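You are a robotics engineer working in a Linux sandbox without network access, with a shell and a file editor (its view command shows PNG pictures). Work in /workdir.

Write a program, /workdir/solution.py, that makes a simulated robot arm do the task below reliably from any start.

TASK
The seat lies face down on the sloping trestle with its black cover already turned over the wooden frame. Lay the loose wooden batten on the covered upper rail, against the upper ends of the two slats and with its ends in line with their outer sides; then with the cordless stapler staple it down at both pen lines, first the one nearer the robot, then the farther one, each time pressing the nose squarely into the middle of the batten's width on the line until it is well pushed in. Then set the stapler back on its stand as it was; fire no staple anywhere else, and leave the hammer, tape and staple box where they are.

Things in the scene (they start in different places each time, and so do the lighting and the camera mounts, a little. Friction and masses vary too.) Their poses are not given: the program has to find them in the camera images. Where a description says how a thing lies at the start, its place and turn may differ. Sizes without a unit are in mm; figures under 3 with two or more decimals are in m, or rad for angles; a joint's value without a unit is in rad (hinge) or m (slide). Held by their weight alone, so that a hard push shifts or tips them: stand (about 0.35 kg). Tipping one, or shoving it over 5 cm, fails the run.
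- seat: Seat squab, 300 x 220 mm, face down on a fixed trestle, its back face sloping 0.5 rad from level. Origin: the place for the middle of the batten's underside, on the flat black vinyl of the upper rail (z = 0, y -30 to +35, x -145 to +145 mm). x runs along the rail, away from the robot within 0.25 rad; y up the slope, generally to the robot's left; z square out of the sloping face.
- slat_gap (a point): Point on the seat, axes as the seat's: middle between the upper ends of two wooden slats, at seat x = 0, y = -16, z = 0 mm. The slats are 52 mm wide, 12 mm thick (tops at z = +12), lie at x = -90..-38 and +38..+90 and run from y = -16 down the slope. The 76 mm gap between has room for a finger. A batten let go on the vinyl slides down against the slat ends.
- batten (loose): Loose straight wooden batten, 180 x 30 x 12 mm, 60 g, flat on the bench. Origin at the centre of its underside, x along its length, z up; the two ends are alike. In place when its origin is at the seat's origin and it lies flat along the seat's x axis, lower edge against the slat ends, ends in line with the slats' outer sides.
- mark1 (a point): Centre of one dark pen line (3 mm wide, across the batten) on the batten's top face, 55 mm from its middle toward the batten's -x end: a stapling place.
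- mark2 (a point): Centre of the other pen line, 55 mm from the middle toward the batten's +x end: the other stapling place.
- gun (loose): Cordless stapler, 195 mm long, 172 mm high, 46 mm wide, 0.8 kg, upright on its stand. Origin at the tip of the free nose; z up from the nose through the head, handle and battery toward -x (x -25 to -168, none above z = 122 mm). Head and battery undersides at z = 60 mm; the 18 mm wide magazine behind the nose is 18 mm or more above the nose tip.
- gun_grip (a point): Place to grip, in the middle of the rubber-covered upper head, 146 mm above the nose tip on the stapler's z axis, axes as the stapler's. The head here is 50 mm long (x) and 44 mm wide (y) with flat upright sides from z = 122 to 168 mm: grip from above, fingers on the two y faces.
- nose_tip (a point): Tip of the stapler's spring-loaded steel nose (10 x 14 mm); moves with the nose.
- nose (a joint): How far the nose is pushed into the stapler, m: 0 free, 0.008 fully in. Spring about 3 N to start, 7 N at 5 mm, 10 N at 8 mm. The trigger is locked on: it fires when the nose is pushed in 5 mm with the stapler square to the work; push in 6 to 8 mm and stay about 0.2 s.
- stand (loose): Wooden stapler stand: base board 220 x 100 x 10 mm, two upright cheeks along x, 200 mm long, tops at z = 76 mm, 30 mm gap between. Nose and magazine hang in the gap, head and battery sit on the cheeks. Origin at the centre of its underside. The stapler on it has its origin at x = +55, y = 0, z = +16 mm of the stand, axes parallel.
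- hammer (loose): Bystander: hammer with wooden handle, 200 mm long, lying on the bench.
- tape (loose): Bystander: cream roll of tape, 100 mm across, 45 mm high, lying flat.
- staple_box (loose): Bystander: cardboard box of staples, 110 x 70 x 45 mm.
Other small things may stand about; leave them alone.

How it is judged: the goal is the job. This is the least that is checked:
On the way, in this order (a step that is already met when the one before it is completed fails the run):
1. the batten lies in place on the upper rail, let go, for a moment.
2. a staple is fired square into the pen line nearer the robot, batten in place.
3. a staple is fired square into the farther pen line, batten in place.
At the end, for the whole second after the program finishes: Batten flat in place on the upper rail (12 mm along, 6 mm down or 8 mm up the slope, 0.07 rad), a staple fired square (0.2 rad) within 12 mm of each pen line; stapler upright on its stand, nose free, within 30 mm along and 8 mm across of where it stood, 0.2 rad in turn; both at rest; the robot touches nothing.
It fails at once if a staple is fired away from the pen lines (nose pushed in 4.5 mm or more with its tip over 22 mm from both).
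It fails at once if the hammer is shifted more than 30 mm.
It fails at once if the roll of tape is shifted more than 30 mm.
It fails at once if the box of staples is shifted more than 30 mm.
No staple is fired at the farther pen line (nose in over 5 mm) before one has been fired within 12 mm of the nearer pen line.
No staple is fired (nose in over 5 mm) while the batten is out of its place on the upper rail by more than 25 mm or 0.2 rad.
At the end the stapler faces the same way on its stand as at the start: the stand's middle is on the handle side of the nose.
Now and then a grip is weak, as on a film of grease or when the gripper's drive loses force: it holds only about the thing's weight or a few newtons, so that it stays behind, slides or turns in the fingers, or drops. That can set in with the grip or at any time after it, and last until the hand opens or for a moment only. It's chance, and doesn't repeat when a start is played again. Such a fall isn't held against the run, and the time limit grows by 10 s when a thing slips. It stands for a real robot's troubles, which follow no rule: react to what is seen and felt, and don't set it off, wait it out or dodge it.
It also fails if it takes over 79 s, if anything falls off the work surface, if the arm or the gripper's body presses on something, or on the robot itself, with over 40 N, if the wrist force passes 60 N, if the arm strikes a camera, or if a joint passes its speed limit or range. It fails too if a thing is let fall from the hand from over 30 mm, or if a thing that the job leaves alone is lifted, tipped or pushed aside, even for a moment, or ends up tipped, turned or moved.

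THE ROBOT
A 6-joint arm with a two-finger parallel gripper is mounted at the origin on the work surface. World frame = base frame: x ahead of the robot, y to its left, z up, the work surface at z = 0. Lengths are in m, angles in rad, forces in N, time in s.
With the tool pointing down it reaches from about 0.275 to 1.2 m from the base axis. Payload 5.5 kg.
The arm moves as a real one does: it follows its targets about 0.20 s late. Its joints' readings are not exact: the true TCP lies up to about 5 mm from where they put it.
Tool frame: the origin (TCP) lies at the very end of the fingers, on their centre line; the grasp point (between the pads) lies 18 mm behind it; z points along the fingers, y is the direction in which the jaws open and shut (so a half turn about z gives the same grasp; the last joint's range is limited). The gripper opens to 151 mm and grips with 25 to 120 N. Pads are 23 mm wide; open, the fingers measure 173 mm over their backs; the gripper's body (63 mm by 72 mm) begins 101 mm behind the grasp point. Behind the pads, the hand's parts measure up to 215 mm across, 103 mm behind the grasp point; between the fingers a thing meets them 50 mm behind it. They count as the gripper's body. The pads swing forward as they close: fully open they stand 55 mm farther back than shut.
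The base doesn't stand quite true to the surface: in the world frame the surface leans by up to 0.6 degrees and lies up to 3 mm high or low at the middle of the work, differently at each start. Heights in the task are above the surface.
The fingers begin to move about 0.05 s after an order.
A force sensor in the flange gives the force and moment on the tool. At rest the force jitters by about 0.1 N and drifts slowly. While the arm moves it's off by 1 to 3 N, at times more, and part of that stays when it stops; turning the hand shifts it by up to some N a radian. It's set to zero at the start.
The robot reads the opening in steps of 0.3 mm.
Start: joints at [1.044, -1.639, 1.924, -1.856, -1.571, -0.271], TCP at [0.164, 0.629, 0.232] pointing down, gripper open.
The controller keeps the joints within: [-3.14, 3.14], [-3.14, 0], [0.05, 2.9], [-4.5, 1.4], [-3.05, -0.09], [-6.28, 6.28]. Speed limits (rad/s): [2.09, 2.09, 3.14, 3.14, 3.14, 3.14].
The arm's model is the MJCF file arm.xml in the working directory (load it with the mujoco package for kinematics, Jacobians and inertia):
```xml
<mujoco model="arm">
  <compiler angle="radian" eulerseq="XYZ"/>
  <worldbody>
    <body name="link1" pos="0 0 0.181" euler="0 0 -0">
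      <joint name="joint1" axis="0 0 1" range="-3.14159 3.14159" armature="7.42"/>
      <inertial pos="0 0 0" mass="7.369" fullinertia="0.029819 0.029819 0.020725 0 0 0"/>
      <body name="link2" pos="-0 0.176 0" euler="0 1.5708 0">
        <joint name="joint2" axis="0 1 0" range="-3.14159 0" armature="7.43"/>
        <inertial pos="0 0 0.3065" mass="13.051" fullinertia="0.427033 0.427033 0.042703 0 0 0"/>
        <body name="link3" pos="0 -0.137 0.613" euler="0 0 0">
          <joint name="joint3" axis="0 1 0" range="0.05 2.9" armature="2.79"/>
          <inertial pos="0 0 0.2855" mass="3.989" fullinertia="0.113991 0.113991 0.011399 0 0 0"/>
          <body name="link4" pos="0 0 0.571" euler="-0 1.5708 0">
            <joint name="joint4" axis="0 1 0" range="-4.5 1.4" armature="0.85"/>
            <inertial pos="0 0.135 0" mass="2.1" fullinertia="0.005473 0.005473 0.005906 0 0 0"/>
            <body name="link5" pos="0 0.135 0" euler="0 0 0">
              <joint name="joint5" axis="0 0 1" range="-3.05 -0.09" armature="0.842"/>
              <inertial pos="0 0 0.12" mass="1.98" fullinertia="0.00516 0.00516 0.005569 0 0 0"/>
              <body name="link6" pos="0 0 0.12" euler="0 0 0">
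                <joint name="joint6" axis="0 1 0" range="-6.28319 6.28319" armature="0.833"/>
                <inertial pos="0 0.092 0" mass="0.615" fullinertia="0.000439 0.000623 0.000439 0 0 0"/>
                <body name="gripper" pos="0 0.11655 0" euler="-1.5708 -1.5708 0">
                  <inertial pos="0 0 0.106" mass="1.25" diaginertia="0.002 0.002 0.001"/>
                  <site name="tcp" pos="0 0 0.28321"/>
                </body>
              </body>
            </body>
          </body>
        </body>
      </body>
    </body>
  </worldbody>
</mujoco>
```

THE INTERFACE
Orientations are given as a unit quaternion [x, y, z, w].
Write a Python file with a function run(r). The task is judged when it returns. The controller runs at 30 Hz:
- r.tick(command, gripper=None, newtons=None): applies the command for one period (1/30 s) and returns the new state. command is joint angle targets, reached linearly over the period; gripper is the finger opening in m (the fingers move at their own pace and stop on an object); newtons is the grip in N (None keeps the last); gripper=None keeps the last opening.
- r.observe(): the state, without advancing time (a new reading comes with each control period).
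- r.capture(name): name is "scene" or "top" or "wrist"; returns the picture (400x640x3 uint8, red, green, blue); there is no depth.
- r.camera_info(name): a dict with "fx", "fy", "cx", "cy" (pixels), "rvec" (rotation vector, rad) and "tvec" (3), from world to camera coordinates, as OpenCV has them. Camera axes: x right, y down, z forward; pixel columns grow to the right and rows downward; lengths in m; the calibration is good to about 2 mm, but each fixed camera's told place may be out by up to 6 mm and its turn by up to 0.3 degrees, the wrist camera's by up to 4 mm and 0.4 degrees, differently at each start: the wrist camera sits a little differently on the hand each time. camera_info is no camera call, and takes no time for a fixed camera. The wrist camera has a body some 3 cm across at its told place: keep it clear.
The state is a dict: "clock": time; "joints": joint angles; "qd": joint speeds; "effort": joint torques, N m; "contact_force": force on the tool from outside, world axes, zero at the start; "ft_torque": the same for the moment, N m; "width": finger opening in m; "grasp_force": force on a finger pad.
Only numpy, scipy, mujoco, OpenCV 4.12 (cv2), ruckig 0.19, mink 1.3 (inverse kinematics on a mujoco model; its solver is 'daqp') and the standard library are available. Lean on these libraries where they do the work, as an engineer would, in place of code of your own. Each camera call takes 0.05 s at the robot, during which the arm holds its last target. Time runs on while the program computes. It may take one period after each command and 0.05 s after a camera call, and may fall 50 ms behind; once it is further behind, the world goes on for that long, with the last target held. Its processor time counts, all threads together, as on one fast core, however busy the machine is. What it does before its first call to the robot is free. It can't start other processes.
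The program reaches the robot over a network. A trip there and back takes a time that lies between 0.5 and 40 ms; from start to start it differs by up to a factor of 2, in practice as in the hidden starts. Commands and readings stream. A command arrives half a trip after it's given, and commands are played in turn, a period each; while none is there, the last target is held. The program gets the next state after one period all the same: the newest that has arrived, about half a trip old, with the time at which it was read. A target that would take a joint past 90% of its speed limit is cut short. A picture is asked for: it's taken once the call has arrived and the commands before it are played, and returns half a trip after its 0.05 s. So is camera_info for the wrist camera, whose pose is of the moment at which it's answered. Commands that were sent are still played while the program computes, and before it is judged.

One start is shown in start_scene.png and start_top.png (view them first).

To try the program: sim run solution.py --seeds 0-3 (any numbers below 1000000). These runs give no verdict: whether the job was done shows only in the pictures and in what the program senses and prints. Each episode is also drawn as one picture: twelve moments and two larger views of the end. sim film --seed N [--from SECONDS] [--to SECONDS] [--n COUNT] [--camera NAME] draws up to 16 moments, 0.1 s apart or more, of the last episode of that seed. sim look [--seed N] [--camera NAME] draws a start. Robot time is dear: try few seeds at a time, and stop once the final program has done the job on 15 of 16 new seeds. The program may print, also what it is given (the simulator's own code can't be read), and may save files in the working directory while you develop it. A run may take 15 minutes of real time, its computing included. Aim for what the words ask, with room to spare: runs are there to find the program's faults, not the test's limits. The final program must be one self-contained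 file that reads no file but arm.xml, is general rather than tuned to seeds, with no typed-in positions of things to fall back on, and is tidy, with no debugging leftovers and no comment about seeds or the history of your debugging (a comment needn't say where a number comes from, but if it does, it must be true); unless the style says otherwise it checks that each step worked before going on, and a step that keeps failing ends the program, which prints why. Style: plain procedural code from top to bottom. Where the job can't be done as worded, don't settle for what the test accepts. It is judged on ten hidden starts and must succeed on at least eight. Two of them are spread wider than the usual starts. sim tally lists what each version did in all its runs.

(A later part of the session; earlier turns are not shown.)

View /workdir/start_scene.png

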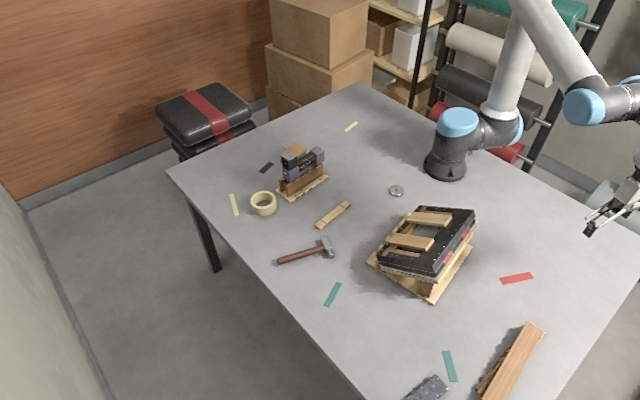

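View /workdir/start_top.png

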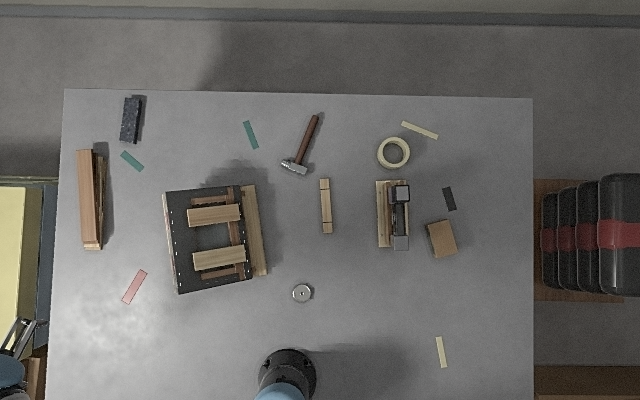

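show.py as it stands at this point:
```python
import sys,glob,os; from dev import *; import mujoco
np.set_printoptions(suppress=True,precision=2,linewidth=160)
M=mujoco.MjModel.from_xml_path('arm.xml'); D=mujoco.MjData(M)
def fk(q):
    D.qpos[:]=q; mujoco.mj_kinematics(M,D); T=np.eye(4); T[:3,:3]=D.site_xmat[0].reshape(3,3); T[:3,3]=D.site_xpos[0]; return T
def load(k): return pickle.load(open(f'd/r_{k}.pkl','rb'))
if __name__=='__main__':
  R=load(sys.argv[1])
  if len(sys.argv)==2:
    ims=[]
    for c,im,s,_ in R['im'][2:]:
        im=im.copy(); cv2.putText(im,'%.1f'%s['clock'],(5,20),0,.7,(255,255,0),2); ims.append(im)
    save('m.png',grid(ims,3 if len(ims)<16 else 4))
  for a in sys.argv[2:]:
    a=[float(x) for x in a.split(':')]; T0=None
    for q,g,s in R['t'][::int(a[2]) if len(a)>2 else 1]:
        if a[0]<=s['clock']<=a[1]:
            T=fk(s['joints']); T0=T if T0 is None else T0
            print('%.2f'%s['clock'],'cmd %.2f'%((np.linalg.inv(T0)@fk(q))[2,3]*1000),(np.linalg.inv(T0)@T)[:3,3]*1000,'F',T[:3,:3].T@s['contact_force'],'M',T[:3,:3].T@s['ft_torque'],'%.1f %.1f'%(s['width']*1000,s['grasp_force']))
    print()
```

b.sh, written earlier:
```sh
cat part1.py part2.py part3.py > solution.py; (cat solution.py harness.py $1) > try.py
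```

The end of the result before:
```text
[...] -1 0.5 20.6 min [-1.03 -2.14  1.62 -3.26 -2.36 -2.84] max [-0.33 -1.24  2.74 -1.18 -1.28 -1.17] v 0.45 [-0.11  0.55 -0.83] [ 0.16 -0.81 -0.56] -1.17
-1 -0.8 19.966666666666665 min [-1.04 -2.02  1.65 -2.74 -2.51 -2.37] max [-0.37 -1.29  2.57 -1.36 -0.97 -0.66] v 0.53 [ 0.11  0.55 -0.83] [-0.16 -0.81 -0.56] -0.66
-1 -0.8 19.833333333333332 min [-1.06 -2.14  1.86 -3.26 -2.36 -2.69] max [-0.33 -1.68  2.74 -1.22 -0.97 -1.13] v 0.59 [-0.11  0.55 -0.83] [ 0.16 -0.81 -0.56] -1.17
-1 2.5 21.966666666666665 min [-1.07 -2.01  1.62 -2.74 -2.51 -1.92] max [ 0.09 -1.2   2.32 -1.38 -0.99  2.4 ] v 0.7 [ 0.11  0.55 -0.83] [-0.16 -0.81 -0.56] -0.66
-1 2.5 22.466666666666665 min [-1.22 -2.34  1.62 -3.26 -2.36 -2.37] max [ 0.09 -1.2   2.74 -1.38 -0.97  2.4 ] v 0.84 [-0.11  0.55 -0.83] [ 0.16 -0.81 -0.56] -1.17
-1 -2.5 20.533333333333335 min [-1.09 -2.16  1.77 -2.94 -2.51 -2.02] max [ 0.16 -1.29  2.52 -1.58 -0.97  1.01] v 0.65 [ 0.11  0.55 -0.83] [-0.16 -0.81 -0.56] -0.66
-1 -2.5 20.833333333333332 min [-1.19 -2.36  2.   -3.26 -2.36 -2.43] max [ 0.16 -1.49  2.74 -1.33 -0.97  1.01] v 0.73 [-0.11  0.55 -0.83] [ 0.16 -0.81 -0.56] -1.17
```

```bash
cd /workdir; cat > f_drop.py <<'E'
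_f = {}
_fs = find_stand
def find_stand(top):
    T = _fs(top); _f['d'] = DELAYS.get(int(abs(top['T'][0, 3]) * 1e8), 99); return T
def FAULT(g, s):
    if g == 0 and .038 < s['width'] < .046 and s['grasp_force'] > 80 and 't' not in _f:
        _f['t'] = s['clock']; print('drop after', _f['d'])
    if 't' in _f and 0 < s['clock'] - _f['t'] - _f['d'] < .5: return .047
    return g
DELAYS = {11495491: 7.5, 9344453: 7.5, 12621208: 7.3, 13400601: 2.4, 10170778: 3.8, 12129972: 12.6}
_wrap('touch', lambda a, o: o[0] is not None)
_wrap('measure', lambda a, o: _sh(o))
E
sh b.sh f_drop.py; sim run try.py --seeds 21,22,23,20 | grep -v in_place
```

```text
seed 21: ran (60.21 s, 2.44 s of it while the program computed)
  peaks (forces smoothed over 0.04 s; joint_speed as a share of its limit): {'wrist_N': 14.27, 'joint_speed': 0.59}
  printed:
      3.7 s  measure [478.6 289.6 171.1  -9.3   0.3  28.6]
      6.1 s  measure [540.  -92.    6.2  54.8  -0.    0. ]
      9.8 s  touch True
     16.4 s  touch True
     18.5 s  the batten is in place
     20.4 s  measure [ 391.1 -370.6    6.5    1.2   -0.     0. ]
     20.4 s  measure [ 447.9 -367.7   23.1    1.2   -0.     0. ]
    drop after 7.5
     27.7 s  touch True
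     29.1 s  stapled, 8.5 N
     29.6 s  the grip gives way
     39.0 s  touch False
     41.3 s  touch True
     43.4 s  measure [ 391.4 -370.3    7.1    1.3   -0.     0. ]
     43.4 s  measure [ 447.5 -368.5   23.2    1.3   -0.     0. ]
     50.6 s  touch True
     52.0 s  stapled, 8.5 N
     57.0 s  touch True
     58.8 s  measure [ 390.8 -370.2    6.4    1.3   -0.     0. ]
     58.8 s  measure [ 446.3 -368.1   23.1    1.3   -0.     0. ]
     58.8 s  done
    rec 11495491_1644
seed 22: ran (77.19 s, 3.46 s of it while the program computed)
  peaks (forces smoothed over 0.04 s; joint_speed as a share of its limit): {'wrist_N': 14.77, 'joint_speed': 0.69}
  printed:
      3.5 s  measure [573.5 269.8 165.2   3.8   0.1  28.6]
      5.4 s  measure [593.4 -11.9  -0.6  -9.   -0.    0. ]
      8.1 s  touch True
     13.6 s  touch True
     15.7 s  the batten is in place
     17.5 s  measure [ 462.4 -307.    -0.2  -12.9   -0.    -0. ]
     17.5 s  measure [ 516.4 -318.    16.2  -12.8   -0.    -0. ]
    drop after 7.5
     24.5 s  touch True
     25.9 s  stapled, 8.3 N
     26.7 s  the grip gives way
     29.3 s  the stapler was dropped
     30.9 s  measure [ 462.2 -306.6   -0.2  -12.9   -0.    -0. ]
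     30.9 s  measure None
     30.9 s  the stapler lies on the bench
     34.5 s  measure [ 679.  -110.2   18.    -3.4   -0.   -90.2]
     43.9 s  touch True
     49.4 s  touch False
     51.2 s  touch True
     54.6 s  measure [ 463.  -307.1    0.4  -13.    -0.     0. ]
     54.6 s  measure [ 515.5 -319.6   17.8  -12.9   -0.     0. ]
     56.7 s  the grip gives way
     57.2 s  the stapler did not come up firmly
     58.7 s  touch True
     60.4 s  measure [ 462.5 -306.9    0.1  -12.9   -0.     0. ]
     60.4 s  measure [ 516.6 -318.    17.5  -13.    -0.     0. ]
     67.5 s  touch True
     68.8 s  stapled, 8.1 N
     74.0 s  touch True
     75.7 s  measure [ 462.4 -306.9    0.3  -13.1   -0.    -0. ]
     75.7 s  measure [ 516.5 -318.7   16.9  -13.    -0.    -0. ]
     75.7 s  done
    rec 09344453_2109
seed 23: ran (53.58 s, 2.32 s of it while the program computed)
  peaks (forces smoothed over 0.04 s; joint_speed as a share of its limit): {'wrist_N': 11.86, 'joint_speed': 0.52}
  printed:
      3.6 s  measure [592.7 353.5 172.   -8.7   0.1  28.6]
      5.8 s  measure [ 521.7 -134.6    7.8  -31.3    0.     0. ]
      9.8 s  touch True
     16.0 s  touch True
     18.1 s  the batten is in place
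     20.0 s  measure [ 410.4 -251.8    6.8   -6.4    0.    -0. ]
     20.0 s  measure [ 465.  -256.3   23.5   -6.4    0.    -0. ]
    drop after 7.3
     27.5 s  touch True
     28.9 s  the grip gives way
     29.6 s  stapled, 8.7 N
     34.5 s  touch True
     36.3 s  measure [ 410.3 -251.3    6.8   -6.3    0.    -0. ]
     36.3 s  measure [ 464.1 -257.    24.5   -6.3   -0.    -0. ]
     43.7 s  touch True
     45.4 s  stapled, 8.8 N
     50.4 s  touch True
     52.1 s  measure [ 410.2 -251.4    7.    -6.3    0.    -0. ]
     52.1 s  measure [ 464.5 -257.2   24.    -6.4    0.    -0. ]
     52.1 s  done
    rec 12621208_1454
seed 20: ran (72.25 s, 3.32 s of it while the program computed)
  peaks (forces smoothed over 0.04 s; joint_speed as a share of its limit): {'wrist_N': 13.82, 'joint_speed': 0.68}
  printed:
      3.5 s  measure [435.7 302.3 167.4   0.9   0.1  28.5]
      5.8 s  measure [548.7 -80.    3.8 -55.7   0.    0. ]
      9.2 s  touch True
     15.2 s  touch True
     17.2 s  the batten is in place
     19.2 s  measure [ 492.7 -378.7    4.2   -8.    -0.    -0. ]
     19.2 s  measure [ 546.7 -385.5   20.8   -8.    -0.     0. ]
    drop after 2.4
     23.2 s  the grip gives way
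     25.6 s  the stapler was dropped
     27.2 s  measure [ 492.4 -378.2    3.5   -8.    -0.    -0. ]
     27.2 s  measure None
     27.2 s  the stapler lies on the bench
     31.3 s  measure [272.6 -68.8  16.3 -41.9  -0.  -90.1]
     40.7 s  touch True
     46.2 s  touch False
     47.9 s  touch True
     51.3 s  measure [ 492.9 -378.5    4.2   -7.9   -0.    -0. ]
     51.3 s  measure [ 545.3 -389.5   20.6   -8.1   -0.    -0. ]
     58.4 s  touch True
     59.6 s  stapled, 8.6 N
     62.8 s  touch True
     64.0 s  stapled, 8.3 N
     69.2 s  touch True
     70.8 s  measure [ 492.5 -378.2    4.3   -7.9   -0.    -0. ]
     70.8 s  measure [ 547.1 -385.    20.6   -8.1   -0.    -0. ]
     70.8 s  done
    rec 13400601_1980
seed 20 drawn, picture: /workdir/pics/film_58_20.png
seed 21 drawn, picture: /workdir/pics/film_58_21.png
seed 22 drawn, picture: /workdir/pics/film_58_22.png
seed 23 drawn, picture: /workdir/pics/film_58_23.png
4 run
```

```bash
cd /workdir; sim film --seed 22 --from 32 --to 55 --n 16; ls -t pics | head -1; cp pics/$(ls -t pics | head -1) m2.png; python show.py 09344453_2109 43.6:44.6:2
```

View /workdir/m2.png

```text
picture: /workdir/pics/part_3_22.png
part_3_22.png
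43.61 cmd 0.30 [0. 0. 0.] F [ 4.88 -2.48  3.49] M [-0.01  6.14 -0.3 ] 47.2 115.9
43.67 cmd 0.39 [ 0.55 -0.    0.08] F [ 4.42 -2.66  3.11] M [-0.02  6.13 -0.3 ] 47.2 115.9
43.74 cmd 0.48 [ 1.14 -0.02  0.18] F [ 4.48 -2.35  2.94] M [-0.02  6.13 -0.29] 47.2 115.9
43.81 cmd 0.57 [ 1.72 -0.01  0.26] F [ 5.1  -1.98  2.97] M [-0.01  6.12 -0.31] 47.2 115.9
43.88 cmd 0.66 [ 2.33 -0.    0.37] F [ 4.73 -2.19  3.18] M [-0.02  6.12 -0.29] 47.2 115.9
43.94 cmd 0.75 [ 2.86 -0.01  0.45] F [ 1.28 -2.44  2.91] M [ 0.02  4.71 -0.29] 47.2 115.8
44.01 cmd 0.30 [ 3.15 -0.02  0.52] F [-4.25 -2.28  1.7 ] M [ 0.04  2.73 -0.29] 47.2 115.9
44.08 cmd -0.56 [ 3.56 -0.02  0.55] F [ 7.07 -1.89  4.48] M [-0.09  6.42 -0.3 ] 47.2 115.8
44.14 cmd -1.79 [3.13 0.05 0.58] F [ 6.64 -2.92  4.66] M [-0.01  6.35 -0.3 ] 47.2 115.8
44.21 cmd -2.80 [0.65 0.07 0.21] F [ 7.14 -2.    4.67] M [-0.01  6.5  -0.3 ] 47.2 115.8
44.27 cmd -3.22 [-4.12  0.06 -0.54] F [ 5.74 -1.81  4.08] M [-0.    6.31 -0.28] 47.2 115.8
44.34 cmd -3.00 [-9.92 -0.   -1.49] F [ 5.16 -2.28  2.89] M [ 0.    6.02 -0.27] 47.2 115.8
44.41 cmd -2.86 [-14.77  -0.08  -2.29] F [ 4.15 -2.35  3.52] M [ 0.01  5.76 -0.27] 47.2 115.8
44.48 cmd -2.86 [-17.37  -0.1   -2.75] F [ 3.98 -1.43  3.2 ] M [-0.02  5.88 -0.26] 47.2 115.8
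44.54 cmd -2.87 [-18.3   -0.06  -2.85] F [ 4.88 -2.05  3.47] M [-0.03  6.07 -0.28] 47.2 115.8
```

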